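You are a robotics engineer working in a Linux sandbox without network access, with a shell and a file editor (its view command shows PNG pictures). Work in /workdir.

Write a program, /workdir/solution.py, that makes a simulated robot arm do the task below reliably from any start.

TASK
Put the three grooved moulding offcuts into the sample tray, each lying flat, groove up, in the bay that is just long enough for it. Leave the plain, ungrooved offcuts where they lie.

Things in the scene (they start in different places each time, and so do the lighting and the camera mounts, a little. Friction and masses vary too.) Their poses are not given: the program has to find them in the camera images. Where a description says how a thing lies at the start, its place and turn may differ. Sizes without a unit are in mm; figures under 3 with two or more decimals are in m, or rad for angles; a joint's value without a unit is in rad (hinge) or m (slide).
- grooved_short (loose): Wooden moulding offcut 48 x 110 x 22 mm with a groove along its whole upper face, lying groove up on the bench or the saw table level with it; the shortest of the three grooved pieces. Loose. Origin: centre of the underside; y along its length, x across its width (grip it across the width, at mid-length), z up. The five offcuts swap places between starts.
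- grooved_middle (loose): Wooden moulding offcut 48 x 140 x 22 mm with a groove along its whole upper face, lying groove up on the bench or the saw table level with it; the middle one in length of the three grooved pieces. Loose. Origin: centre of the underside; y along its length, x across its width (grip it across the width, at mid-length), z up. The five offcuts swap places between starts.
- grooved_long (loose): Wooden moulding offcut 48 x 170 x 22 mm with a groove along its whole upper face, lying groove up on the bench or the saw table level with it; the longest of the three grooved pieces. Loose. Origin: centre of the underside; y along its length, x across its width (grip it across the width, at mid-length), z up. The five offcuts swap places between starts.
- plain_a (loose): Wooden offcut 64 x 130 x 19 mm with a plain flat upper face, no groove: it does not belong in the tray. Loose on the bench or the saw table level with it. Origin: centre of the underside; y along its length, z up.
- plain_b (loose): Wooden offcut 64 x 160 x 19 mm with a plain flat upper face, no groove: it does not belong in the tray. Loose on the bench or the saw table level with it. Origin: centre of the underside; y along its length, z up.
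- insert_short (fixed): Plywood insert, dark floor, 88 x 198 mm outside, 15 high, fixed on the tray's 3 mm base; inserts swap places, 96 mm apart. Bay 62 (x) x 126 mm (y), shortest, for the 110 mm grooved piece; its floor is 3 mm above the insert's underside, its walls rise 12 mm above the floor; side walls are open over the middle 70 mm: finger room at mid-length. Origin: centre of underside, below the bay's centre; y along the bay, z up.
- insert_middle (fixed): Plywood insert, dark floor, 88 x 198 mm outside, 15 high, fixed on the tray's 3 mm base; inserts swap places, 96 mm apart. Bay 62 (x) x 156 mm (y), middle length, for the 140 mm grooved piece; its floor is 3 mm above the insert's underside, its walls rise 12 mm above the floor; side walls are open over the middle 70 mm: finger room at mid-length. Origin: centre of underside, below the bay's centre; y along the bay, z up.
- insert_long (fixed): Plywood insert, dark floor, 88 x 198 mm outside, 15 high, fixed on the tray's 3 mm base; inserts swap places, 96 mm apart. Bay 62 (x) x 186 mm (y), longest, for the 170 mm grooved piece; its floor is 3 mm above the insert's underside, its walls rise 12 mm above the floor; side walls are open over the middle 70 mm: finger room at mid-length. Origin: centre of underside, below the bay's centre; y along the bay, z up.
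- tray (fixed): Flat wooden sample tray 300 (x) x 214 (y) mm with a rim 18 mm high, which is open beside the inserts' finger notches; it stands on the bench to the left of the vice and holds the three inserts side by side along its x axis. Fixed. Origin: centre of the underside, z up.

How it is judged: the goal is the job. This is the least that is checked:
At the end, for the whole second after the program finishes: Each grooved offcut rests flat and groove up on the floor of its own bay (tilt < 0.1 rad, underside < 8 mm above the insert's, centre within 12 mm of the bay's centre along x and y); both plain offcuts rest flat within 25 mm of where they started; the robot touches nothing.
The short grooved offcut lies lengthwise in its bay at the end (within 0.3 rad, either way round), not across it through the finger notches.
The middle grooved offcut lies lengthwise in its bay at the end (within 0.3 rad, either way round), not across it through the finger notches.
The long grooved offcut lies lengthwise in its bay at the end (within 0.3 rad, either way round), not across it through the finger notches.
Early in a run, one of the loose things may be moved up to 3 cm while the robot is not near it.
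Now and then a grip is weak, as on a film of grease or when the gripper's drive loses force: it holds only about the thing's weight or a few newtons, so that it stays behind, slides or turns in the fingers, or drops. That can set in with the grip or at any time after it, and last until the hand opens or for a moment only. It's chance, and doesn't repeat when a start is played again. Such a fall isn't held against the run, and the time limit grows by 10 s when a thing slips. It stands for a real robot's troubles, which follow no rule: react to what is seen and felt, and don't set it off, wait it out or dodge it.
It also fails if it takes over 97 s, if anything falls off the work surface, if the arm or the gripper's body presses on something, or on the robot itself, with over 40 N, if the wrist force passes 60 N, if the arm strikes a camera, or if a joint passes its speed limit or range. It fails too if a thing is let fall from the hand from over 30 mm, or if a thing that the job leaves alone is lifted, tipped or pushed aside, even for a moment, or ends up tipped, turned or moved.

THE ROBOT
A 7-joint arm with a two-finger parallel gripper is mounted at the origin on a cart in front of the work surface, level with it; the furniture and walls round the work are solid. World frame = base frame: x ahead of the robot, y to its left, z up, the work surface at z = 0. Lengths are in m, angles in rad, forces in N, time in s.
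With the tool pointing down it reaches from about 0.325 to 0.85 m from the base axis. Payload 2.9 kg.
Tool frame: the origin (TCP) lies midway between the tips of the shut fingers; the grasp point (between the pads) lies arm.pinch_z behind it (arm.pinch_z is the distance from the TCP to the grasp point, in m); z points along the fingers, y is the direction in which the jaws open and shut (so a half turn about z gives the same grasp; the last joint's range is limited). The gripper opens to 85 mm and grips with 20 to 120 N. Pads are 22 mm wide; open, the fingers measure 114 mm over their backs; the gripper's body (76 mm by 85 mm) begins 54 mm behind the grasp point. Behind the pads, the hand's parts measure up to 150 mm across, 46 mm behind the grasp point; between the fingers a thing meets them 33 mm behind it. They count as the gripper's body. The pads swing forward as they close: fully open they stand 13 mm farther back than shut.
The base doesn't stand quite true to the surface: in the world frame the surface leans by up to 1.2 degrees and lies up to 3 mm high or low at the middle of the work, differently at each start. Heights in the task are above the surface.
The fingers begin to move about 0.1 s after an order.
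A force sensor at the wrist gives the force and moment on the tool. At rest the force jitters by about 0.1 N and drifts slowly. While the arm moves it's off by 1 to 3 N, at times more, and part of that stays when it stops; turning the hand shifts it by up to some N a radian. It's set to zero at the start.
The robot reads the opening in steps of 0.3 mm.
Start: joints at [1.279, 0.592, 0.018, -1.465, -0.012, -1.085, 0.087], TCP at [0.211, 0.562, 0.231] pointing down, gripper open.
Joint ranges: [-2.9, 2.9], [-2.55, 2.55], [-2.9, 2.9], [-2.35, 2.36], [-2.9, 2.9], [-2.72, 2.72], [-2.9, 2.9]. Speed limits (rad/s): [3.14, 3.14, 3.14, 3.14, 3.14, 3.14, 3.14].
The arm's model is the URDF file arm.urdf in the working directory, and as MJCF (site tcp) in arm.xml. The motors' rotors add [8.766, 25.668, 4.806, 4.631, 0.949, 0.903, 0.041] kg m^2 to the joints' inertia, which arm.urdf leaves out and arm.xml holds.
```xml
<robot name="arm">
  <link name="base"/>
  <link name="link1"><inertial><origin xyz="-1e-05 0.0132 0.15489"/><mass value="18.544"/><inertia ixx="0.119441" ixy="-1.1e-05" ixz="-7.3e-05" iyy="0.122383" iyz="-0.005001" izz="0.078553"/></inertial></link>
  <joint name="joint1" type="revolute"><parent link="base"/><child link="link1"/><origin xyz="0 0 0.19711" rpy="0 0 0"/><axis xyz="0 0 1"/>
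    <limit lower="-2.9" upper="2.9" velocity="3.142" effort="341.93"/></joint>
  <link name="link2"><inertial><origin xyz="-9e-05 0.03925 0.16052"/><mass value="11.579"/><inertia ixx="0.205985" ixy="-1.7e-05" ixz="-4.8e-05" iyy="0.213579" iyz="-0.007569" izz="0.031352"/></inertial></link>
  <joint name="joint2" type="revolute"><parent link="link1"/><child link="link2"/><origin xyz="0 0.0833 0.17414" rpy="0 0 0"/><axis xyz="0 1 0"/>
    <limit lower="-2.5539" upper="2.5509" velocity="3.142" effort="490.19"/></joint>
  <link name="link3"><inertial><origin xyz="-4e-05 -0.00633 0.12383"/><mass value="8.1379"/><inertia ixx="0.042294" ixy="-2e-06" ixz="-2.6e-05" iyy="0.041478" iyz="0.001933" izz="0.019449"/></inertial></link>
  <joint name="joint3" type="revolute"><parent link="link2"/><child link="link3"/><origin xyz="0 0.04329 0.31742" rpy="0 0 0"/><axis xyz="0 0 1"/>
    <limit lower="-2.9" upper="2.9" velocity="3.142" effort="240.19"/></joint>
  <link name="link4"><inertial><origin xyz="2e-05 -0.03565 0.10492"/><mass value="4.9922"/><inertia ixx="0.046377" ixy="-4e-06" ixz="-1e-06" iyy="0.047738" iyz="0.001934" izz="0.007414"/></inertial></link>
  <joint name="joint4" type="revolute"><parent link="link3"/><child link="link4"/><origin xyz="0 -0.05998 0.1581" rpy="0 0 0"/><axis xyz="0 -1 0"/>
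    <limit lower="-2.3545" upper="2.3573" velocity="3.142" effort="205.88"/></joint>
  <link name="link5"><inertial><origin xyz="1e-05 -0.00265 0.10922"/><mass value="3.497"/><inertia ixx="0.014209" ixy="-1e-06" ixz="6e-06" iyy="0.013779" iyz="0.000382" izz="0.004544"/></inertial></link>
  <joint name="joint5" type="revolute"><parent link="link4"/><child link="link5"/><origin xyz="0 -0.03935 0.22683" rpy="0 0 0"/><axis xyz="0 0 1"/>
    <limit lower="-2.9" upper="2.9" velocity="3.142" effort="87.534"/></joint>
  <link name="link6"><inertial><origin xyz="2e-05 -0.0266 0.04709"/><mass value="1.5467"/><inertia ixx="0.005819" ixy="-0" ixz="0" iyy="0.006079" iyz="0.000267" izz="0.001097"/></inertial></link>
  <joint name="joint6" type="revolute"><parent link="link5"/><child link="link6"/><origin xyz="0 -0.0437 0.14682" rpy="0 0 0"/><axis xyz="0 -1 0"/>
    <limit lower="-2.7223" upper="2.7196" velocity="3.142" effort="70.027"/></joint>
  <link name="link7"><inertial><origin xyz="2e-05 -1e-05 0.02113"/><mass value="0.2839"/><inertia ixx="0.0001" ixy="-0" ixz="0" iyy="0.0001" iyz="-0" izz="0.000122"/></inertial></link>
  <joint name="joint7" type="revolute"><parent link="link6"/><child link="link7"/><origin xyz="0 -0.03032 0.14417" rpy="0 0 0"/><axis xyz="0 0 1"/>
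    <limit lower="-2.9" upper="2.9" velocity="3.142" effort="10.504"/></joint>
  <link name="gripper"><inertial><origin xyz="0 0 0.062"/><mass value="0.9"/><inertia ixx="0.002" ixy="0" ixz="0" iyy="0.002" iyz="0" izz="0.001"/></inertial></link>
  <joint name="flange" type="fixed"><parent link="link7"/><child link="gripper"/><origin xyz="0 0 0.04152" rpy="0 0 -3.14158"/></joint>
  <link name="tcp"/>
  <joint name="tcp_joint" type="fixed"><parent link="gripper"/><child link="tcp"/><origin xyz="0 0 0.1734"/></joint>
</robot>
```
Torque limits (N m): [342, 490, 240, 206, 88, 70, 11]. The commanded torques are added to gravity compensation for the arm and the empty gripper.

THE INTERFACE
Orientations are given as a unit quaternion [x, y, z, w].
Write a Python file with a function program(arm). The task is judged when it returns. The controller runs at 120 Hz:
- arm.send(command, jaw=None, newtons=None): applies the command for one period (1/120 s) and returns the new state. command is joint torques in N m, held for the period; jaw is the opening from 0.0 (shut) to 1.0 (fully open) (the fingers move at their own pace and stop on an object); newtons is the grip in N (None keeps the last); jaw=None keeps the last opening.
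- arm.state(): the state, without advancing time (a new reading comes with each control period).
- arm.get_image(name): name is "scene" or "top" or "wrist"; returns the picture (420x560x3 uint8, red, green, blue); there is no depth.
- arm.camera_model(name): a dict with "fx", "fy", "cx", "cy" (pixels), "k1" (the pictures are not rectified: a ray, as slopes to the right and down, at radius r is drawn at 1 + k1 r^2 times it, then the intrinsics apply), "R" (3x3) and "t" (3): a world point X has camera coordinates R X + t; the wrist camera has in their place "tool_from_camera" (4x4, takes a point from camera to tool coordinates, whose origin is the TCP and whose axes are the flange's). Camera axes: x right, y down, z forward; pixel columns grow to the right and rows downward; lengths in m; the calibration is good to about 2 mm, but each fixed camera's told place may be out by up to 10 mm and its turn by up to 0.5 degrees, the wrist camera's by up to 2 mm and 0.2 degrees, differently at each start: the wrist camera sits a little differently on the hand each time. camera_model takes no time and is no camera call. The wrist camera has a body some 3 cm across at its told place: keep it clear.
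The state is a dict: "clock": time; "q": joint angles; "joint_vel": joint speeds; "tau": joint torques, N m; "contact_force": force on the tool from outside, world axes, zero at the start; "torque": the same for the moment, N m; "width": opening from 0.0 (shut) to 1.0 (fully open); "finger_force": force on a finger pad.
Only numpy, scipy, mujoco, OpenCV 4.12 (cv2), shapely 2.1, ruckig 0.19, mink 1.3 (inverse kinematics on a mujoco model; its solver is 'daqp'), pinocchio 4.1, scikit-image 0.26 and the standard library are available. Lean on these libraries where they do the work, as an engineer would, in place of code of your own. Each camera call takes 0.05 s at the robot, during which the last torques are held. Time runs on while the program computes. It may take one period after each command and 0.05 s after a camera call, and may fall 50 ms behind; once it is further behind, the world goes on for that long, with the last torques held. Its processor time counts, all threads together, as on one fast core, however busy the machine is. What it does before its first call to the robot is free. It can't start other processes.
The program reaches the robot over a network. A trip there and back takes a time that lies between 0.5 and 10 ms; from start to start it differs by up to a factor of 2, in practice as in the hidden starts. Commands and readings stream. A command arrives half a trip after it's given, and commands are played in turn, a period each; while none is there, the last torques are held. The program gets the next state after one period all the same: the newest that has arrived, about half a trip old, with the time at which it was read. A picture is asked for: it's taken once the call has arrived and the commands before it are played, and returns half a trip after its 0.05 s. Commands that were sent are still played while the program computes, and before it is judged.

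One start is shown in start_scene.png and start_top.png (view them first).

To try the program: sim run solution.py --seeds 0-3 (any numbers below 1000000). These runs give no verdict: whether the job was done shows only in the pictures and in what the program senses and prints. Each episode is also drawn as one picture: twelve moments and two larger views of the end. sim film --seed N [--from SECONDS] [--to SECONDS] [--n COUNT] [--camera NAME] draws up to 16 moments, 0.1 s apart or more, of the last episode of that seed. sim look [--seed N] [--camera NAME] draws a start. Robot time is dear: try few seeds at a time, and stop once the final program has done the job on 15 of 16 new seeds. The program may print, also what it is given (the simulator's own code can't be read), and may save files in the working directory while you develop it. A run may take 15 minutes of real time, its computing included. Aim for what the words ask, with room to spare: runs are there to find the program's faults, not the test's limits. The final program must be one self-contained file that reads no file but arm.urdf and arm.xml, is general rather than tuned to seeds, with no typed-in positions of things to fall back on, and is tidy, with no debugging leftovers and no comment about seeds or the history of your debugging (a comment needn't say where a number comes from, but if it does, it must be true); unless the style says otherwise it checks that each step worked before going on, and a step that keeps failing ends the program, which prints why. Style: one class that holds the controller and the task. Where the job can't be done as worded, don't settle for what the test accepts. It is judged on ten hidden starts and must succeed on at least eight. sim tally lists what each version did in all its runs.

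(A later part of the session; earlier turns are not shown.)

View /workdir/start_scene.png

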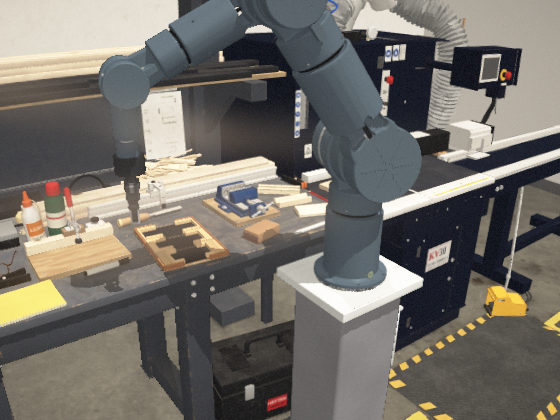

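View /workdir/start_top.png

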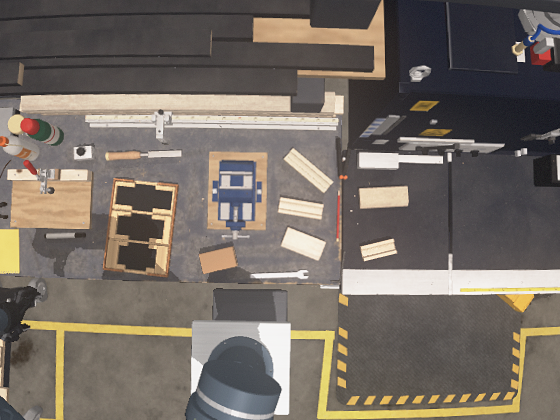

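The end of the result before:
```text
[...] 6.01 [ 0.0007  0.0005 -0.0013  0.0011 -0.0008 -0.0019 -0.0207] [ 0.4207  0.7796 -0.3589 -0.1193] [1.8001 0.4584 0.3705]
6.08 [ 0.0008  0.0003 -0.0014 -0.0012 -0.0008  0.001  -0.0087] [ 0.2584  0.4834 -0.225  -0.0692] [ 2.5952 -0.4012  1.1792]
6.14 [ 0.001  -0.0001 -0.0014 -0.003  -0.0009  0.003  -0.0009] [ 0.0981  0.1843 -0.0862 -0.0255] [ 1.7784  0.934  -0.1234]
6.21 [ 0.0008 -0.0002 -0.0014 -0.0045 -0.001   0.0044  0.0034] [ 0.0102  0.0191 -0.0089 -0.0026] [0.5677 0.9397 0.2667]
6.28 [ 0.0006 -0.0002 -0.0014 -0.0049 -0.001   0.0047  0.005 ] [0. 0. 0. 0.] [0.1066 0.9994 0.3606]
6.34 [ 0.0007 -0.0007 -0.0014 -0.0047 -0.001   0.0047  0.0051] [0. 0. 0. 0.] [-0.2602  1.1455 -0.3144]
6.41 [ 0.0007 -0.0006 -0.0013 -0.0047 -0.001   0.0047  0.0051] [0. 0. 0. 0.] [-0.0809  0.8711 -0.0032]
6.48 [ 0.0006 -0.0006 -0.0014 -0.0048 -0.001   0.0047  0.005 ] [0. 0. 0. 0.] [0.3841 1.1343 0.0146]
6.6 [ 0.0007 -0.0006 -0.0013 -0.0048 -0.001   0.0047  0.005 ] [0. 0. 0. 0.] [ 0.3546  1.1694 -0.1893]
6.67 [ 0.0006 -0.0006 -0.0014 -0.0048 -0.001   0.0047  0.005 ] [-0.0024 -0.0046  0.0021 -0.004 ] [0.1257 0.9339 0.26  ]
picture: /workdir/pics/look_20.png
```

```bash
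cd /workdir; python3 -c "
import cv2,numpy as np
ims=[cv2.resize(cv2.imread(f'pics/look_{i}.png')[110:310,80:460],None,fx=1.4,fy=1.4,interpolation=cv2.INTER_CUBIC) for i in range(5,20)]
cv2.imwrite('m.png',np.vstack([np.hstack(ims[i:i+3]) for i in range(0,15,3)]))
import pickle
D=pickle.load(open('d/c1.pkl','rb'));I=[s[2].astype('f4') for s in D['shots']]+[D['top'].astype('f4')]
def f(i): return np.clip((i[...,0]+i[...,1])/2-i[...,2],0,255)*4
def g(i): return np.clip(((i[...,0]+i[...,1])/2-i[...,2])/(i.mean(2)+20)*1200,0,255)
cv2.imwrite('m2.png',np.vstack([np.hstack([fn(I[k]) for k in ks]) for ks in([0,5,8],[6,11,12]) for fn in (f,g)]).clip(0,255).astype('u1'))
im=D['shots'][8][2]
cv2.imwrite('m3.png',np.hstack([cv2.resize(im[90:400,180:360,::-1],None,fx=3.5,fy=3.5,interpolation=cv2.INTER_CUBIC),cv2.resize(D['shots'][1][2][0:310,250:560,::-1],None,fx=3.5,fy=3.5,interpolation=cv2.INTER_CUBIC)]))
"
```

View /workdir/m.png

View /workdir/m2.png

View /workdir/m3.png

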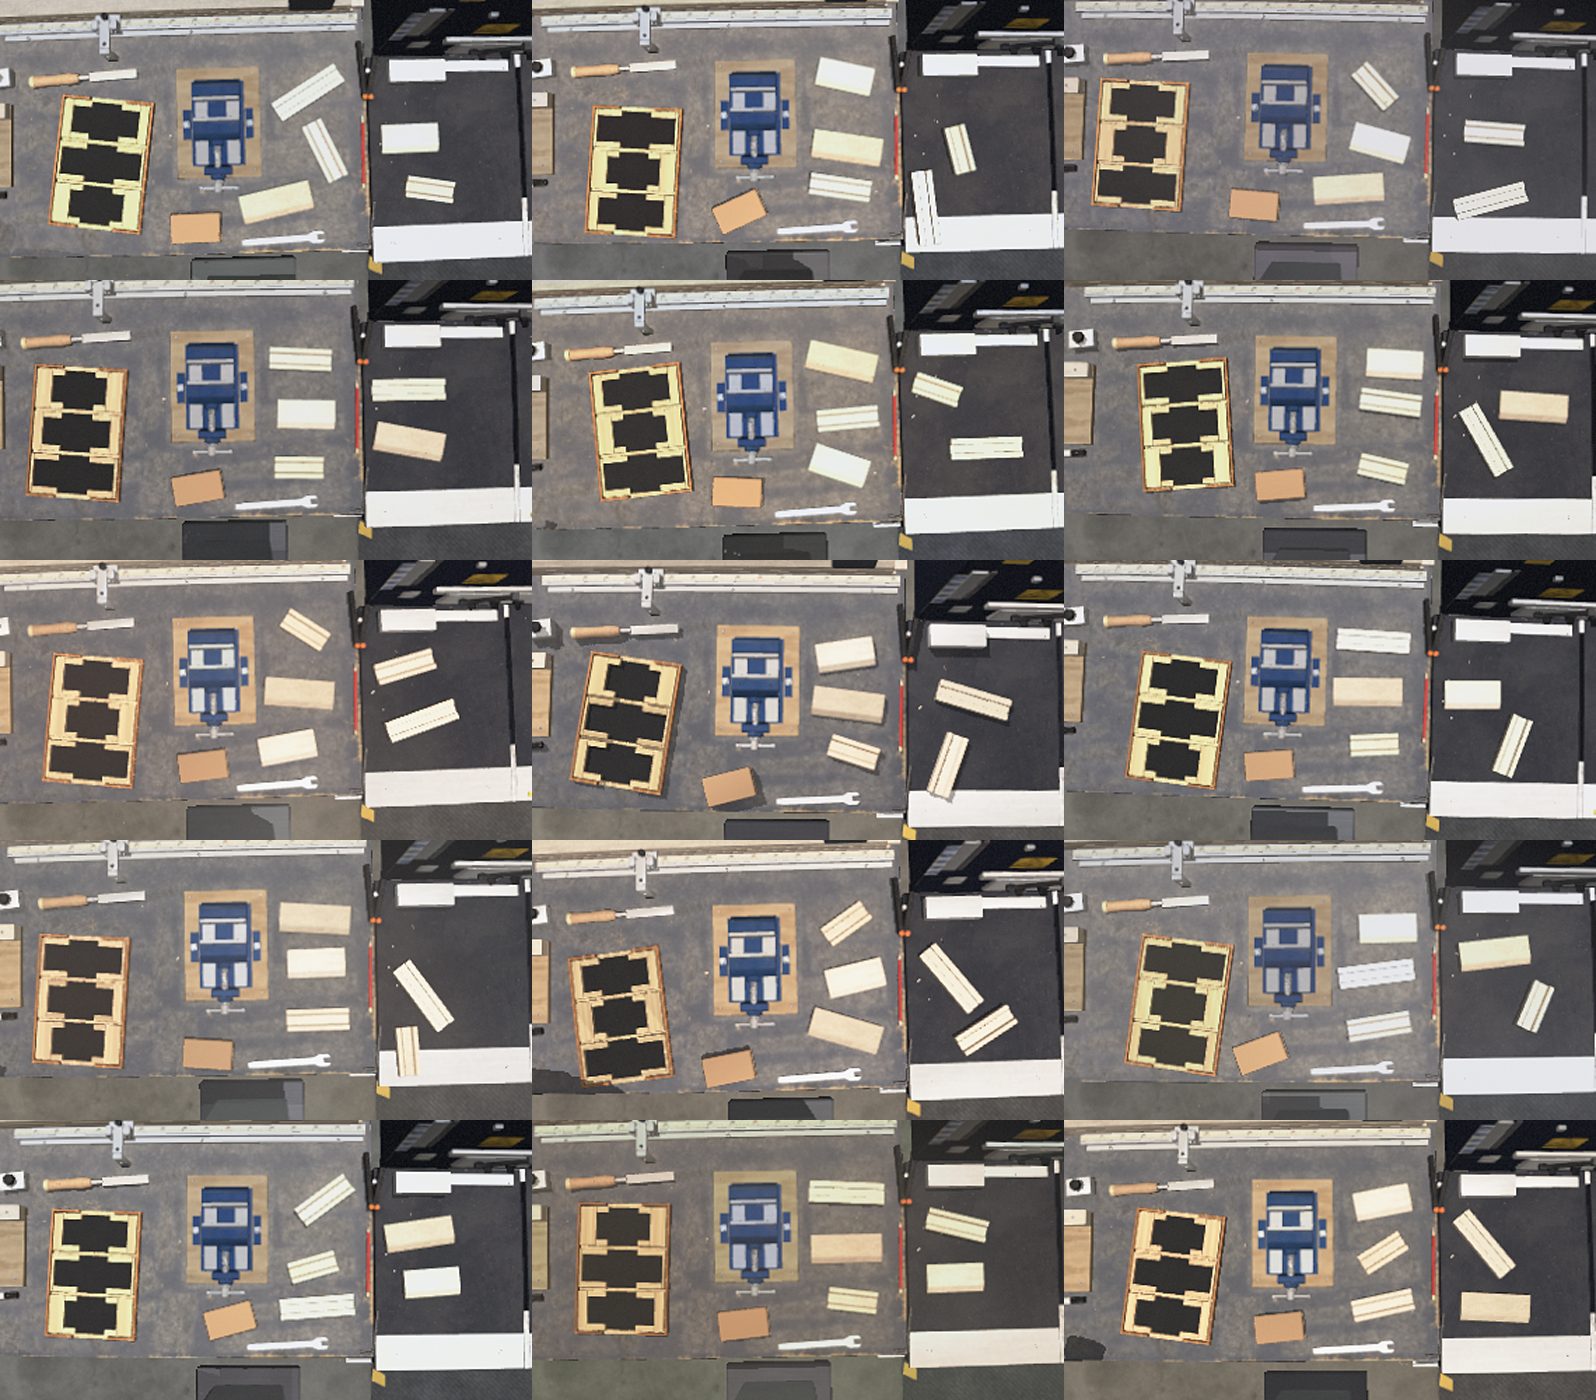

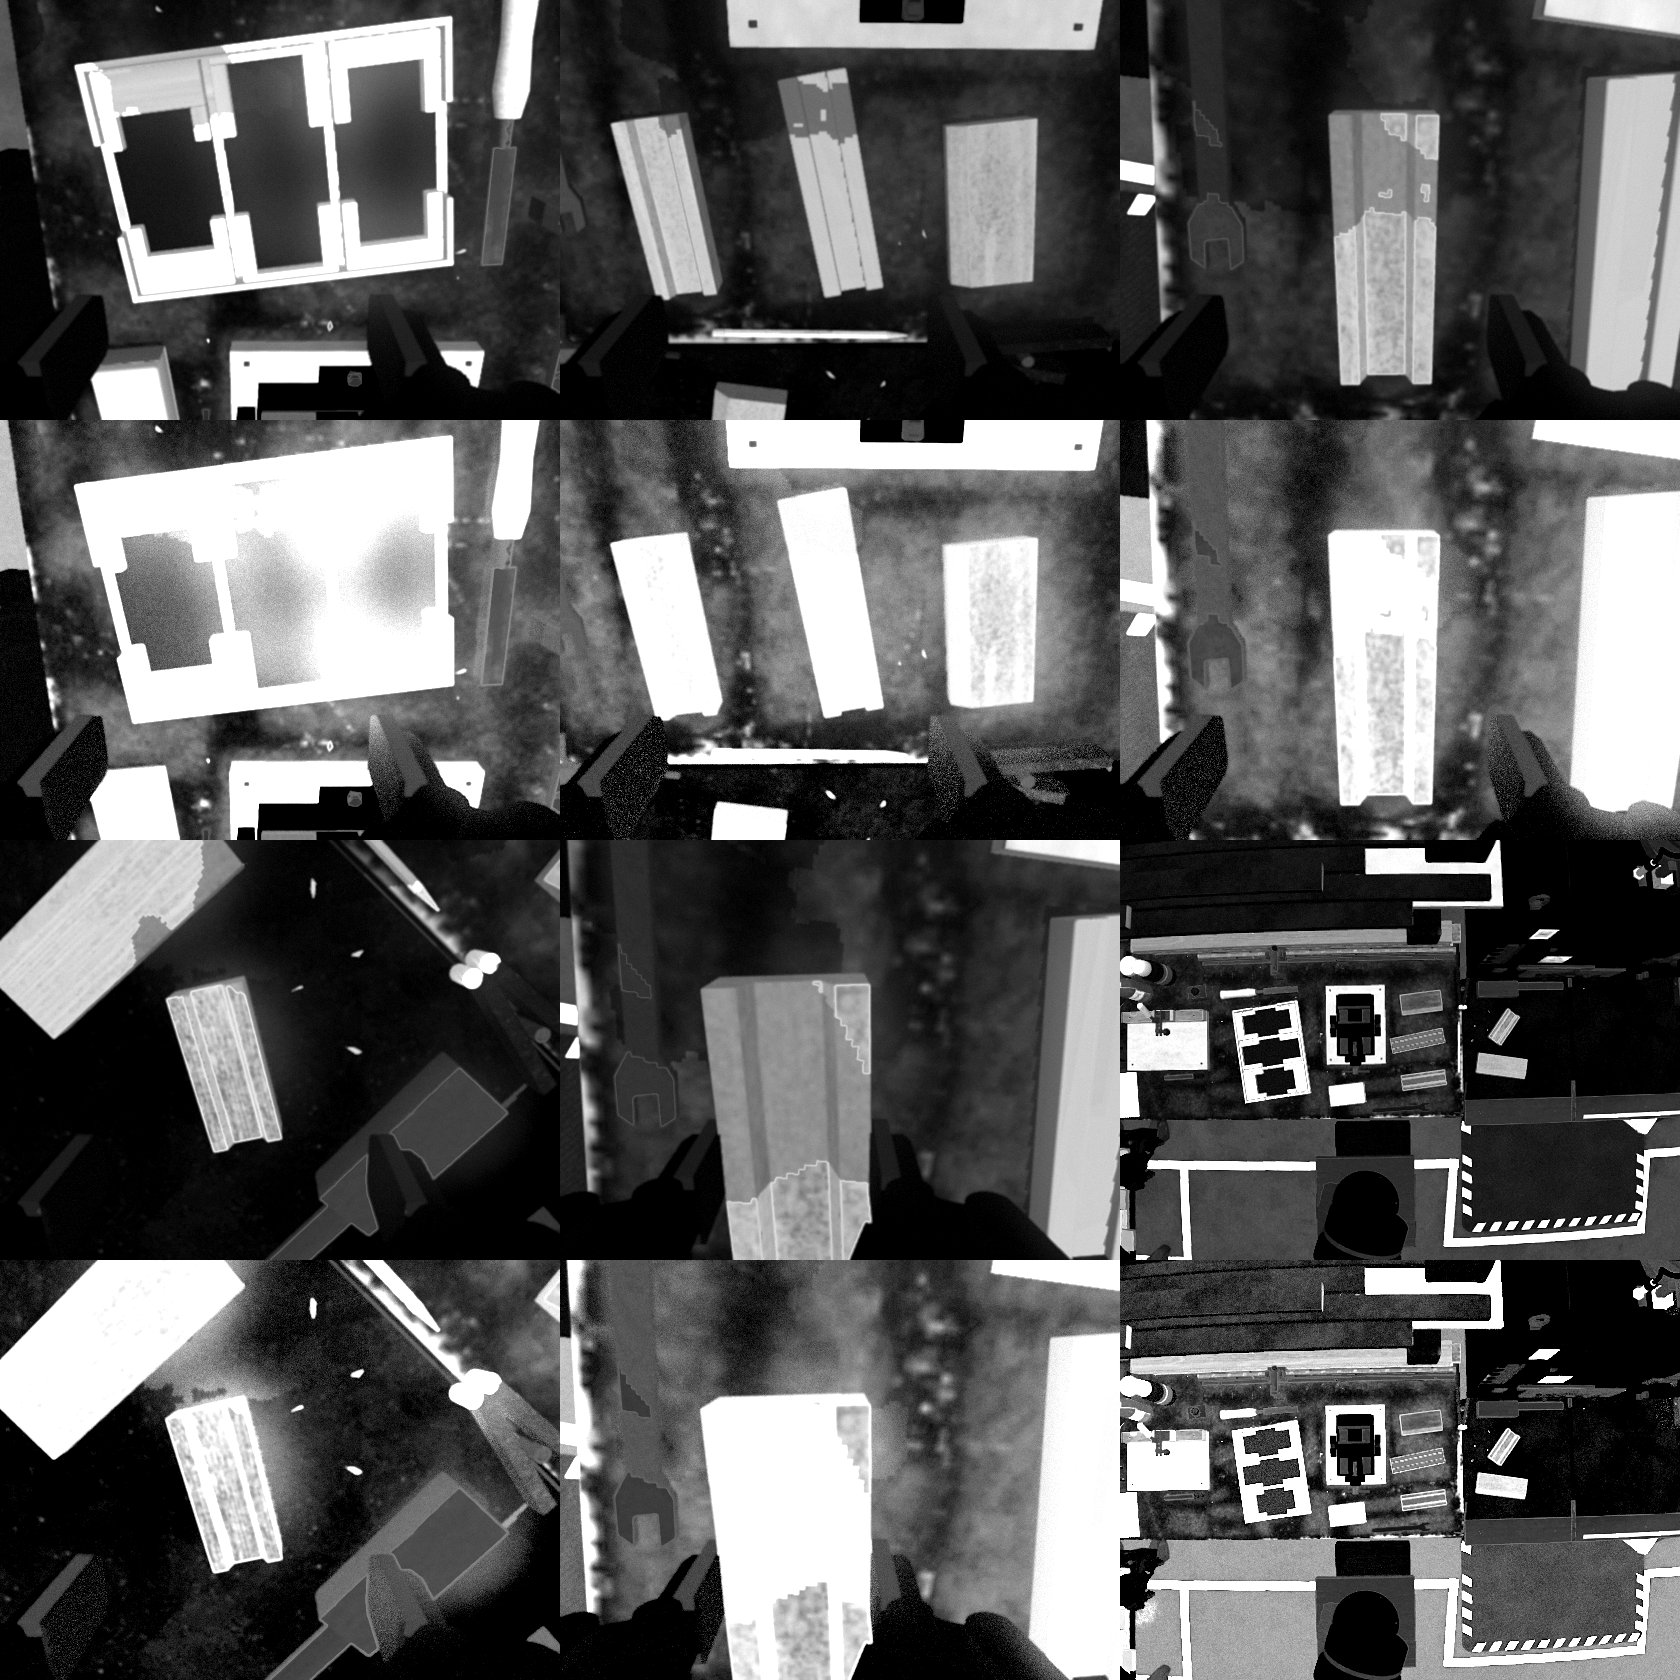

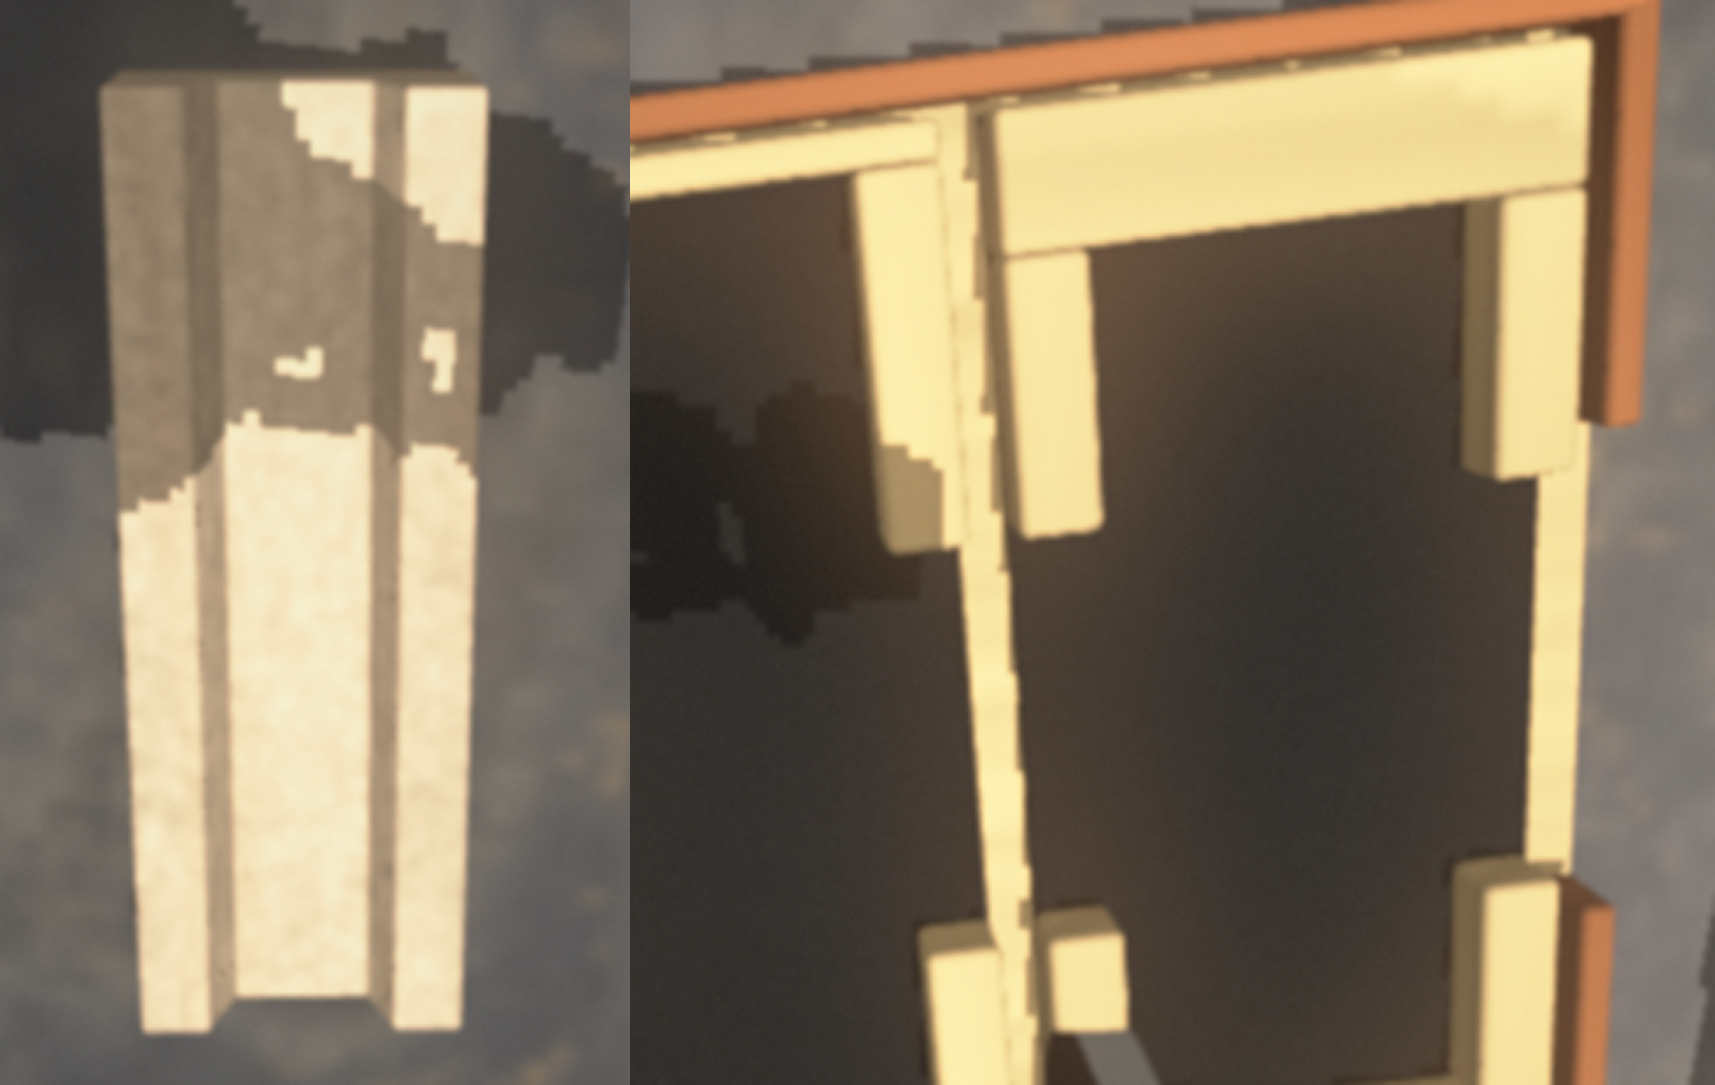

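```bash
cd /workdir; cat > tri.py <<'E'
import pickle,numpy as np,cv2
np.set_printoptions(precision=3,suppress=True)
D=pickle.load(open('d/c1.pkl','rb'));P=pickle.load(open('d/probe.pkl','rb'))
def ray(m,T,u,v):
    s=np.array([(u-m['cx'])/m['fx'],(v-m['cy'])/m['fy']]);s0=s.copy()
    for i in range(9): s=s0/(1+m['k1']*s@s)
    return T[:3,3],T[:3,:3]@np.r_[s,1]/np.linalg.norm(np.r_[s,1])
def W(k,u,v): m=D['cams']['wrist'];return ray(m,D['shots'][k][1]@m['tool_from_camera'],u-560*(k%3),v-420*(k//3))
def F(n,u,v):
    m=P[n][0];T=np.eye(4);T[:3,:3]=m['R'].T;T[:3,3]=-m['R'].T@m['t'];return ray(m,T,u,v)
def tri(*R):
    A=sum(np.eye(3)-np.outer(d,d) for o,d in R);return np.linalg.solve(A,sum((np.eye(3)-np.outer(d,d))@o for o,d in R))
print('jaw screw',tri(W(2,1466,163),W(3,527,600),W(4,741,532)))
print('jaw top',tri(W(2,1494,139),W(4,779,504)), tri(W(2,1566,139),W(4,861,504)))
print('handle',tri(W(2,1288,256),W(3,301,708)),tri(W(2,1276,188),W(3,288,627)))
print('block',tri(W(2,1181,220),W(3,165,666)))
print('board',tri(W(2,1346,272),W(3,344,719),W(4,647,674)))
for n,(u,v) in dict(a=(692,212),b=(690,255),c=(655,260),d=(740,188),cab1=(745,440),cab2=(790,440)).items():
    o,d=F('scene',u/2.5,v/2.5)
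    print(n,[o+d*(y-o[1])/d[1] for y in(-.1,-.17,-.24,-.32)])
for u,v in[(433,130),(478,130),(478,155),(555,88),(440,95)]:
    o,d=F('top',u/1.5,v/1.5);print([o+d*(z-o[2])/d[2] for z in(.2,.3,.4)])
E
python3 tri.py
```

```text
jaw screw [0.557 0.054 0.086]
jaw top [0.577 0.069 0.075] [0.624 0.07  0.085]
handle [ 0.426 -0.023  0.073] [0.417 0.028 0.061]
block [ 0.327 -0.008  0.036]
board [ 0.463 -0.061  0.021]
a [array([ 0.597, -0.1  ,  0.448]), array([ 0.698, -0.17 ,  0.426]), array([ 0.799, -0.24 ,  0.404]), array([ 0.914, -0.32 ,  0.379])]
b [array([ 0.602, -0.1  ,  0.385]), array([ 0.703, -0.17 ,  0.359]), array([ 0.805, -0.24 ,  0.333]), array([ 0.92 , -0.32 ,  0.303])]
c [array([ 0.694, -0.1  ,  0.362]), array([ 0.801, -0.17 ,  0.334]), array([ 0.908, -0.24 ,  0.306]), array([ 1.031, -0.32 ,  0.275])]
d [array([ 0.485, -0.1  ,  0.497]), array([ 0.578, -0.17 ,  0.478]), array([ 0.672, -0.24 ,  0.459]), array([ 0.779, -0.32 ,  0.438])]
cab1 [array([ 0.464, -0.1  ,  0.144]), array([ 0.557, -0.17 ,  0.103]), array([ 0.649, -0.24 ,  0.061]), array([ 0.755, -0.32 ,  0.013])]
cab2 [array([ 0.364, -0.1  ,  0.175]), array([ 0.449, -0.17 ,  0.135]), array([ 0.535, -0.24 ,  0.095]), array([ 0.633, -0.32 ,  0.049])]
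[array([ 0.82 , -0.134,  0.2  ]), array([ 0.79 , -0.129,  0.3  ]), array([ 0.76 , -0.124,  0.4  ])]
[array([ 0.819, -0.217,  0.2  ]), array([ 0.789, -0.205,  0.3  ]), array([ 0.759, -0.192,  0.4  ])]
[array([ 0.773, -0.216,  0.2  ]), array([ 0.746, -0.204,  0.3  ]), array([ 0.72 , -0.191,  0.4  ])]
[array([ 0.898, -0.363,  0.2  ]), array([ 0.861, -0.338,  0.3  ]), array([ 0.824, -0.313,  0.4  ])]
[array([ 0.886, -0.149,  0.2  ]), array([ 0.85 , -0.142,  0.3  ]), array([ 0.814, -0.136,  0.4  ])]
```

```bash
cd /workdir; cat > solution.py <<'E'
"""Put the three grooved offcuts into the bays of the sample tray.

The top camera gives the rough layout. The wrist camera then measures the tray, each offcut
before it is gripped, the offcut in the hand, and the offcut in its bay. Everything is found
by matching the known outlines to edges in the pictures, as the colour of the wood varies.
"""
import itertools
from types import SimpleNamespace

import cv2
import mink
import mujoco
import numpy as np
import ruckig
from scipy.interpolate import CubicSpline
from scipy.spatial.transform import Rotation
from shapely.geometry import MultiPoint

# Things: width, length and height in m.
GROOVED = {"short": (0.048, 0.110, 0.022), "middle": (0.048, 0.140, 0.022),
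           "long": (0.048, 0.170, 0.022)}
PLAIN = {"plain_a": (0.064, 0.130, 0.019), "plain_b": (0.064, 0.160, 0.019)}
SIZE = {**GROOVED, **PLAIN}
BAY_LENGTH = {"short": 0.126, "middle": 0.156, "long": 0.186}
BAY_WIDTH, BAY_PITCH, INSERT_WIDTH, NOTCH = 0.062, 0.096, 0.088, 0.070
FLOOR_Z, WALL_Z = 0.006, 0.018                  # above the tray's underside

# Hand.
MAX_OPENING, FINGER_THICKNESS, PAD_WIDTH = 0.085, 0.0145, 0.022
GRIP_FORCE = 60.0
GRIP_Z = 0.002                                  # TCP above the offcut's underside
TOOL_IN_PIECE = np.array([[0.0, 1, 0], [1, 0, 0], [0, 0, -1]])

# Motion.
DT = 1 / 120
KP, KD, KI = 380.0, 30.0, 1500.0                # per unit of inertia
DRY_FRICTION = np.array([23.0, 42.0, 15.0, 15.7, 6.0, 6.8, 0.82])     # first guesses, N m
VISCOUS_FRICTION = np.array([19.0, 33.0, 12.0, 12.5, 3.2, 3.2, 0.35])
COMMAND_LEAD = 0.013                            # from a reading to the effect of its command
JOINT_SPEED, JOINT_MARGIN = 1.8, 0.04
CARRY_Z, TRAVEL_Z = 0.112, 0.16                 # TCP heights that clear the vice
INNER_RADIUS = 0.42                             # paths bend round the base at this distance
CREEP, TOUCH_FORCE, BUMP_FORCE = 0.016, 5.0, 18.0

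# Vision.
WORK_CENTRE, WORK_HALF = (0.47, -0.05), (0.24, 0.60)    # the part of the bench within reach
GOOD_MATCH = 0.33
ATTEMPTS = 4


def pose(position=(0, 0, 0), rotation=np.eye(3)):
    T = np.eye(4)
    T[:3, :3], T[:3, 3] = rotation, position
    return T


def turn(yaw):
    return Rotation.from_euler("z", yaw).as_matrix()


def wrap(angle):
    return (angle + np.pi) % (2 * np.pi) - np.pi


def heading(T):
    return np.arctan2(T[1, 0], T[0, 0])


def tilt(T):
    return np.arccos(min(1.0, abs(T[2, 2])))


def levelled(T):
    """The pose of a thing at the same place and heading, lying flat."""
    return pose(T[:3, 3], turn(heading(T)))


def at_height(T, z):
    return pose((T[0, 3], T[1, 3], z), T[:3, :3])


def transform(T, points):
    return points @ T[:3, :3].T + T[:3, 3]


def corners(width, length, z=0.0):
    return np.array([(i * width / 2, j * length / 2, z) for i in (-1, 1) for j in (-1, 1)])


def footprint(T, width, length):
    return MultiPoint(transform(T, corners(width, length))[:, :2]).convex_hull


def piece_outline(name):
    """Edges of an offcut's upper face, leaving out the mouth of the groove.

    An outline has a row (x0, y0, x1, y1, z, nx, ny) for each straight stretch; the normal
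    points to the side that is expected to be darker.
    """
    w, length, z = SIZE[name]
    cuts = np.linspace(-length / 2 + 0.002, length / 2 - 0.002, 4)
    rows = []
    for i in (-1, 1):
        rows += [(i * w / 2, a, i * w / 2, b, z, i, 0) for a, b in zip(cuts, cuts[1:])]
        rows += [(i * (w / 2 - 0.009), j * length / 2, i * (w / 2 - 0.002), j * length / 2, z, 0, j)
                 for j in (-1, 1)]
    return np.array(rows)


def tray_outline(order, eye):
    """Borders of the dark floors as seen from `eye`, a point in the tray's frame.

    A wall that faces the eye shows its foot; otherwise its top hides the floor.
    Without an `order`, only the borders that all three inserts share are given.
    """
    rows = []

    def wall(x0, y0, x1, y1, nx, ny):
        facing = (eye[0] - x0) * nx + (eye[1] - y0) * ny > 0
        rows.append((x0, y0, x1, y1, FLOOR_Z if facing else WALL_Z, nx, ny))

    for k in range(3):
        x = (k - 1) * BAY_PITCH
        end = BAY_LENGTH[order[k] if order else "short"] / 2
        for i in (-1, 1):
            side, outer = x + i * BAY_WIDTH / 2, x + i * INSERT_WIDTH / 2
            rows.append((outer, -0.025, outer, 0.025, FLOOR_Z, -i, 0))
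            for j in (-1, 1):
                wall(side, j * (NOTCH / 2 + 0.005), side, j * (end - 0.008), -i, 0)
                wall(side + i * 0.003, j * NOTCH / 2, outer - i * 0.004, j * NOTCH / 2, 0, -j)
                if order:
                    wall(x, j * end, side - i * 0.006, j * end, 0, -j)
    return np.array(rows)


def sample(view, image, points):
    """Values of `image` where the camera sees `points` (rows x columns x 3); NaN outside it."""
    c = view.camera
    p = cv2.transform(points.astype(np.float32), view.from_world[:3])
    depth = np.maximum(p[..., 2], 0.02)
    x, y = p[..., 0] / depth, p[..., 1] / depth
    bend = 1 + np.float32(c["k1"]) * np.minimum(x * x + y * y, 1.5)
    u = np.float32(c["fx"]) * x * bend + np.float32(c["cx"])
    v = np.float32(c["fy"]) * y * bend + np.float32(c["cy"])
    return cv2.remap(image, u, v, cv2.INTER_LINEAR, borderValue=(np.nan,) * 3)


def blurred(view, point, scale):
    """The picture smoothed over about `scale` metres at the distance of `point`."""
    sigma = 0.5 * scale * view.camera["fx"] / np.linalg.norm(point - view.eye)
    return cv2.GaussianBlur(view.image, (0, 0), max(sigma, 0.3))


def edge_response(step):
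    """How much a colour step looks like an edge, 0..1, if it should get darker or lighter."""
    r, g, b = cv2.split(step)
    size = np.sqrt(r * r + g * g + b * b)
    strength = np.nan_to_num(size / (size + 0.13), nan=0.3)
    darker = (r + g + b > 0).astype(np.float32)
    return strength * (0.5 + 0.5 * darker), strength * (1.0 - 0.5 * darker)


def match(view, image, outline, rotations, positions, scale):
    """How well the outline fits at each pose: a geometric mean, so a missing edge tells."""
    along = np.linspace(0, 1, 5)[None, :, None]
    start, end = outline[:, None, [0, 1, 4]], outline[:, None, [2, 3, 4]]
    points = start + along * (end - start)
    across = scale * np.pad(outline[:, None, 5:], ((0, 0), (0, 0), (0, 1)))
    sides = [sample(view, image, p.reshape(-1, 3) @ rotations.transpose(0, 2, 1) + positions[:, None])
             for p in (points - across, points + across)]
    response = edge_response(sides[0] - sides[1])[0].reshape(len(positions), -1, 5).mean(2)
    return np.exp(np.log(response + 0.1).mean(1)) - 0.1


def search(view, outlines, centre, half, yaws, base_z=0.0, cell=0.002, keep=1):
    """Try level outlines at every place within `half` of `centre` and at every yaw.

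    Gives a list of (score, pose), best first, for each outline: `keep` places per yaw.
    """
    extent = max(np.abs(o[:, :4]).max() for o in outlines.values())
    pad = int(extent / cell) + 3
    z = base_z + np.mean([o[:, 4].mean() for o in outlines.values()])
    image = blurred(view, np.array([*centre, z]), cell)
    found = {name: [] for name in outlines}
    for yaw in yaws:
        R = turn(yaw)
        nx, ny = (np.abs(R[:2, :2].T) @ half / cell).astype(int)
        gx, gy = np.mgrid[-nx - pad:nx + pad + 1, -ny - pad:ny + pad + 1].astype(np.float32) * cell
        grid = cv2.transform(cv2.merge([gx, gy, 0 * gx]), pose((*centre, z), R)[:3])
        flat = sample(view, image, grid)
        sums = {}
        for axis, normal in enumerate(np.eye(2, dtype=int)):
            responses = edge_response(np.roll(flat, 1, axis) - np.roll(flat, -1, axis))
            for sign, response in zip((1, -1), responses):
                sums[tuple(sign * normal)] = response.cumsum(1 - axis)
        places = grid[pad:-pad, pad:-pad]
        inside = (np.abs(places[..., 0] - centre[0]) <= half[0]) \
            & (np.abs(places[..., 1] - centre[1]) <= half[1])
        for name, outline in outlines.items():
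            total = 0
            for row in outline:
                ends = np.sort(np.rint(row[:4].reshape(2, 2) / cell).astype(int), axis=0) + pad
                ends[0] -= row[5:] == 0
                a, b = (sums[tuple(row[5:])][i:i + 2 * nx + 1, j:j + 2 * ny + 1] for i, j in ends)
                total = total + np.log((b - a) / np.float32((ends[1] - ends[0]).sum()) + 0.1)
            score = (np.exp(total / len(outline)) - 0.1) * inside
            for _ in range(keep):
                _, best, _, (j, i) = cv2.minMaxLoc(score)
                found[name].append((best, pose((*places[i, j, :2], base_z), R)))
                cv2.circle(score, (j, i), int(0.03 / cell), 0, -1)
    return {name: sorted(hits, key=lambda hit: -hit[0]) for name, hits in found.items()}


def refine(view, outline, guess, spread, scales=(0.003, 0.0015, 0.0007)):
    """Fit all six coordinates of a pose by the cross-entropy method; gives (score, pose).

    `spread` is the doubt about `guess`: three shifts and three turns in its own frame.
    """
    rng = np.random.default_rng(0)
    mean, covariance, count = np.zeros(6), np.eye(6), 1000

    def poses(x):
        x = x * spread
        return (guess[:3, :3] @ Rotation.from_rotvec(x[:, 3:]).as_matrix(),
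                transform(guess, x[:, :3]))

    for scale in scales:
        image = blurred(view, guess[:3, 3], scale)
        for _ in range(6):
            x = rng.multivariate_normal(mean, covariance, count)
            merit = match(view, image, outline, *poses(x), scale) - 0.002 * (x * x).sum(1)
            elite = x[np.argsort(-merit)[:24]]
            covariance = 0.75 * (elite - mean).T @ (elite - mean) / len(elite) + 0.25 * covariance
            mean, count = elite.mean(0), 200
    rotations, positions = poses(mean[None])
    score = match(view, blurred(view, positions[0], 0.0015), outline, rotations, positions, 0.0015)
    return score[0], pose(positions[0], rotations[0])


def groove_contrast(view, name, T):
    """Strength of the lengthwise lines where the groove's walls would be; near 0 without one."""
    _, length, z = SIZE[name]
    x, y = np.meshgrid(np.arange(-0.018, 0.0181, 0.0005), np.linspace(-0.42, 0.42, 30) * length)
    face = sample(view, view.image, transform(T, np.dstack([x, y, 0 * x + z]))).mean(2)
    face = face[np.isfinite(face).all(1)]
    if not len(face):
        return 0.0
    return np.abs(np.median(face[:, 6:] - face[:, :-6], axis=0)).max()
E
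cat > vt.py <<'E'
import pickle,time,sys
from solution import *
np.set_printoptions(precision=4,suppress=True,linewidth=200); cv2.setNumThreads(1)
def mk(cam,im,Twc): return SimpleNamespace(camera=cam,image=np.sqrt(im.astype('f4')/255),from_world=np.linalg.inv(Twc),eye=Twc[:3,3],raw=im)
def draw(o,v,outline,T,col=(0,0,255),k=1):
    c=v.camera
    for r in outline:
        p=transform(v.from_world@T,np.array([r[[0,1,4]],r[[2,3,4]]]));s=p[:,:2]/p[:,2:];s=s*(1+c['k1']*(s**2).sum(1,keepdims=True));u=((s*c['fx']+[c['cx'],c['cy']]+.5)*k-.5)*16
        cv2.line(o,tuple(u[0].astype(int)),tuple(u[1].astype(int)),col,1,cv2.LINE_AA,4)
if __name__=='__main__':
  D=pickle.load(open('d/c1.pkl','rb'));cam=D['cams']['top'];out=[]
  for i in [1,2,3]+list(range(5,21)):
    v=mk(cam,cv2.imread(f'pics/look_{i}.png')[...,::-1],np.linalg.inv(pose(cam['t'],cam['R'])))
    t=time.process_time()
    O={n:piece_outline(n) for n in SIZE};O['tray']=tray_outline(None,(0,0,1))
    f=search(v,O,WORK_CENTRE,WORK_HALF,np.radians(np.arange(-90,90,4)),cell=.003,keep=3)
    t=time.process_time()-t
    o=cv2.resize(v.raw[...,::-1],None,fx=1.4,fy=1.4);s=''
    for n,c in zip(O,[(0,0,255),(0,200,0),(255,0,0),(0,255,255),(255,0,255),(255,255,0)]):
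        sc,T=f[n][0];draw(o,v,O[n],T,c,1.4)
        s2,T2=next(h for h in f[n] if np.linalg.norm(h[1][:2,3]-T[:2,3])>.04)
        s+=' %s %.2f/%.2f'%(n,sc,s2)+(' g%.2f/%.2f'%(groove_contrast(v,n,T),groove_contrast(v,n,T2)) if n in SIZE else '')
    print(i,'%.1f'%t,s);out.append(o[154:434,112:644])
  out+=[out[0]*0]*2
  cv2.imwrite('m.png',np.vstack([np.hstack(out[i:i+3]) for i in range(0,21,3)]))
E
python3 vt.py
```

View /workdir/m.png

```text
1 2.2  short 0.80/0.55 g0.09/0.04 middle 0.73/0.71 g0.00/0.06 long 0.74/0.59 g0.03/0.00 plain_a 0.71/0.57 g0.01/0.02 plain_b 0.79/0.49 g0.02/0.01 tray 0.74/0.45
2 2.2  short 0.71/0.55 g0.08/0.00 middle 0.80/0.70 g0.06/0.00 long 0.71/0.55 g0.03/0.00 plain_a 0.68/0.49 g0.01/0.25 plain_b 0.60/0.44 g0.01/0.07 tray 0.70/0.48
3 2.2  short 0.80/0.62 g0.06/0.01 middle 0.71/0.67 g0.06/0.00 long 0.81/0.57 g0.03/0.02 plain_a 0.70/0.49 g0.01/0.00 plain_b 0.61/0.45 g0.02/0.00 tray 0.68/0.46
5 2.2  short 0.82/0.54 g0.11/0.00 middle 0.70/0.66 g0.06/0.01 long 0.69/0.58 g0.03/0.01 plain_a 0.81/0.48 g0.01/0.02 plain_b 0.67/0.62 g0.01/0.01 tray 0.78/0.45
6 2.2  short 0.81/0.59 g0.10/0.16 middle 0.72/0.64 g0.07/0.00 long 0.56/0.50 g0.00/0.13 plain_a 0.61/0.46 g0.01/0.23 plain_b 0.60/0.46 g0.01/0.01 tray 0.66/0.44
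7 2.0  short 0.72/0.59 g0.08/0.05 middle 0.80/0.58 g0.07/0.04 long 0.75/0.50 g0.09/0.01 plain_a 0.66/0.43 g0.01/0.09 plain_b 0.58/0.49 g0.01/0.01 tray 0.68/0.41
8 2.2  short 0.73/0.56 g0.10/0.01 middle 0.71/0.66 g0.07/0.00 long 0.81/0.58 g0.02/0.00 plain_a 0.71/0.55 g0.01/0.02 plain_b 0.78/0.47 g0.02/0.01 tray 0.82/0.48
9 2.0  short 0.80/0.55 g0.06/0.06 middle 0.70/0.67 g0.05/0.00 long 0.82/0.59 g0.04/0.04 plain_a 0.67/0.47 g0.00/0.20 plain_b 0.61/0.47 g0.01/0.01 tray 0.74/0.45
10 1.9  short 0.74/0.64 g0.09/0.04 middle 0.73/0.63 g0.09/0.00 long 0.82/0.61 g0.09/0.09 plain_a 0.66/0.52 g0.02/0.03 plain_b 0.78/0.49 g0.03/0.02 tray 0.70/0.43
11 2.5  short 0.72/0.60 g0.07/0.02 middle 0.80/0.68 g0.06/0.00 long 0.83/0.57 g0.05/0.05 plain_a 0.66/0.46 g0.01/0.01 plain_b 0.54/0.44 g0.01/0.01 tray 0.69/0.43
12 2.4  short 0.73/0.60 g0.11/0.06 middle 0.72/0.71 g0.12/0.01 long 0.79/0.54 g0.10/0.01 plain_a 0.71/0.52 g0.02/0.01 plain_b 0.68/0.48 g0.03/0.02 tray 0.78/0.48
13 2.1  short 0.73/0.59 g0.08/0.12 middle 0.81/0.63 g0.11/0.00 long 0.72/0.54 g0.03/0.00 plain_a 0.82/0.47 g0.01/0.03 plain_b 0.62/0.56 g0.01/0.02 tray 0.68/0.41
14 2.5  short 0.58/0.58 g0.03/0.04 middle 0.73/0.70 g0.06/0.00 long 0.79/0.54 g0.07/0.00 plain_a 0.69/0.48 g0.01/0.00 plain_b 0.62/0.44 g0.02/0.01 tray 0.68/0.48
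15 2.1  short 0.72/0.57 g0.07/0.04 middle 0.78/0.73 g0.14/0.00 long 0.81/0.56 g0.07/0.00 plain_a 0.71/0.54 g0.00/0.00 plain_b 0.69/0.50 g0.01/0.00 tray 0.79/0.54
16 1.9  short 0.77/0.50 g0.12/0.00 middle 0.71/0.67 g0.00/0.06 long 0.71/0.55 g0.04/0.00 plain_a 0.66/0.53 g0.01/0.01 plain_b 0.79/0.48 g0.01/0.01 tray 0.76/0.44
17 2.1  short 0.71/0.54 g0.06/0.00 middle 0.70/0.59 g0.06/0.00 long 0.72/0.59 g0.02/0.00 plain_a 0.80/0.54 g0.01/0.02 plain_b 0.72/0.47 g0.02/0.01 tray 0.64/0.42
18 2.2  short 0.70/0.58 g0.07/0.07 middle 0.78/0.68 g0.10/0.00 long 0.73/0.54 g0.06/0.00 plain_a 0.78/0.43 g0.01/0.02 plain_b 0.59/0.45 g0.01/0.01 tray 0.78/0.42
19 2.4  short 0.71/0.61 g0.07/0.04 middle 0.73/0.66 g0.08/0.00 long 0.81/0.54 g0.06/0.00 plain_a 0.69/0.53 g0.01/0.01 plain_b 0.74/0.46 g0.01/0.01 tray 0.62/0.41
20 2.2  short 0.74/0.60 g0.08/0.07 middle 0.83/0.62 g0.10/0.00 long 0.72/0.56 g0.03/0.10 plain_a 0.65/0.54 g0.01/0.01 plain_b 0.78/0.50 g0.01/0.01 tray 0.59/0.40
```

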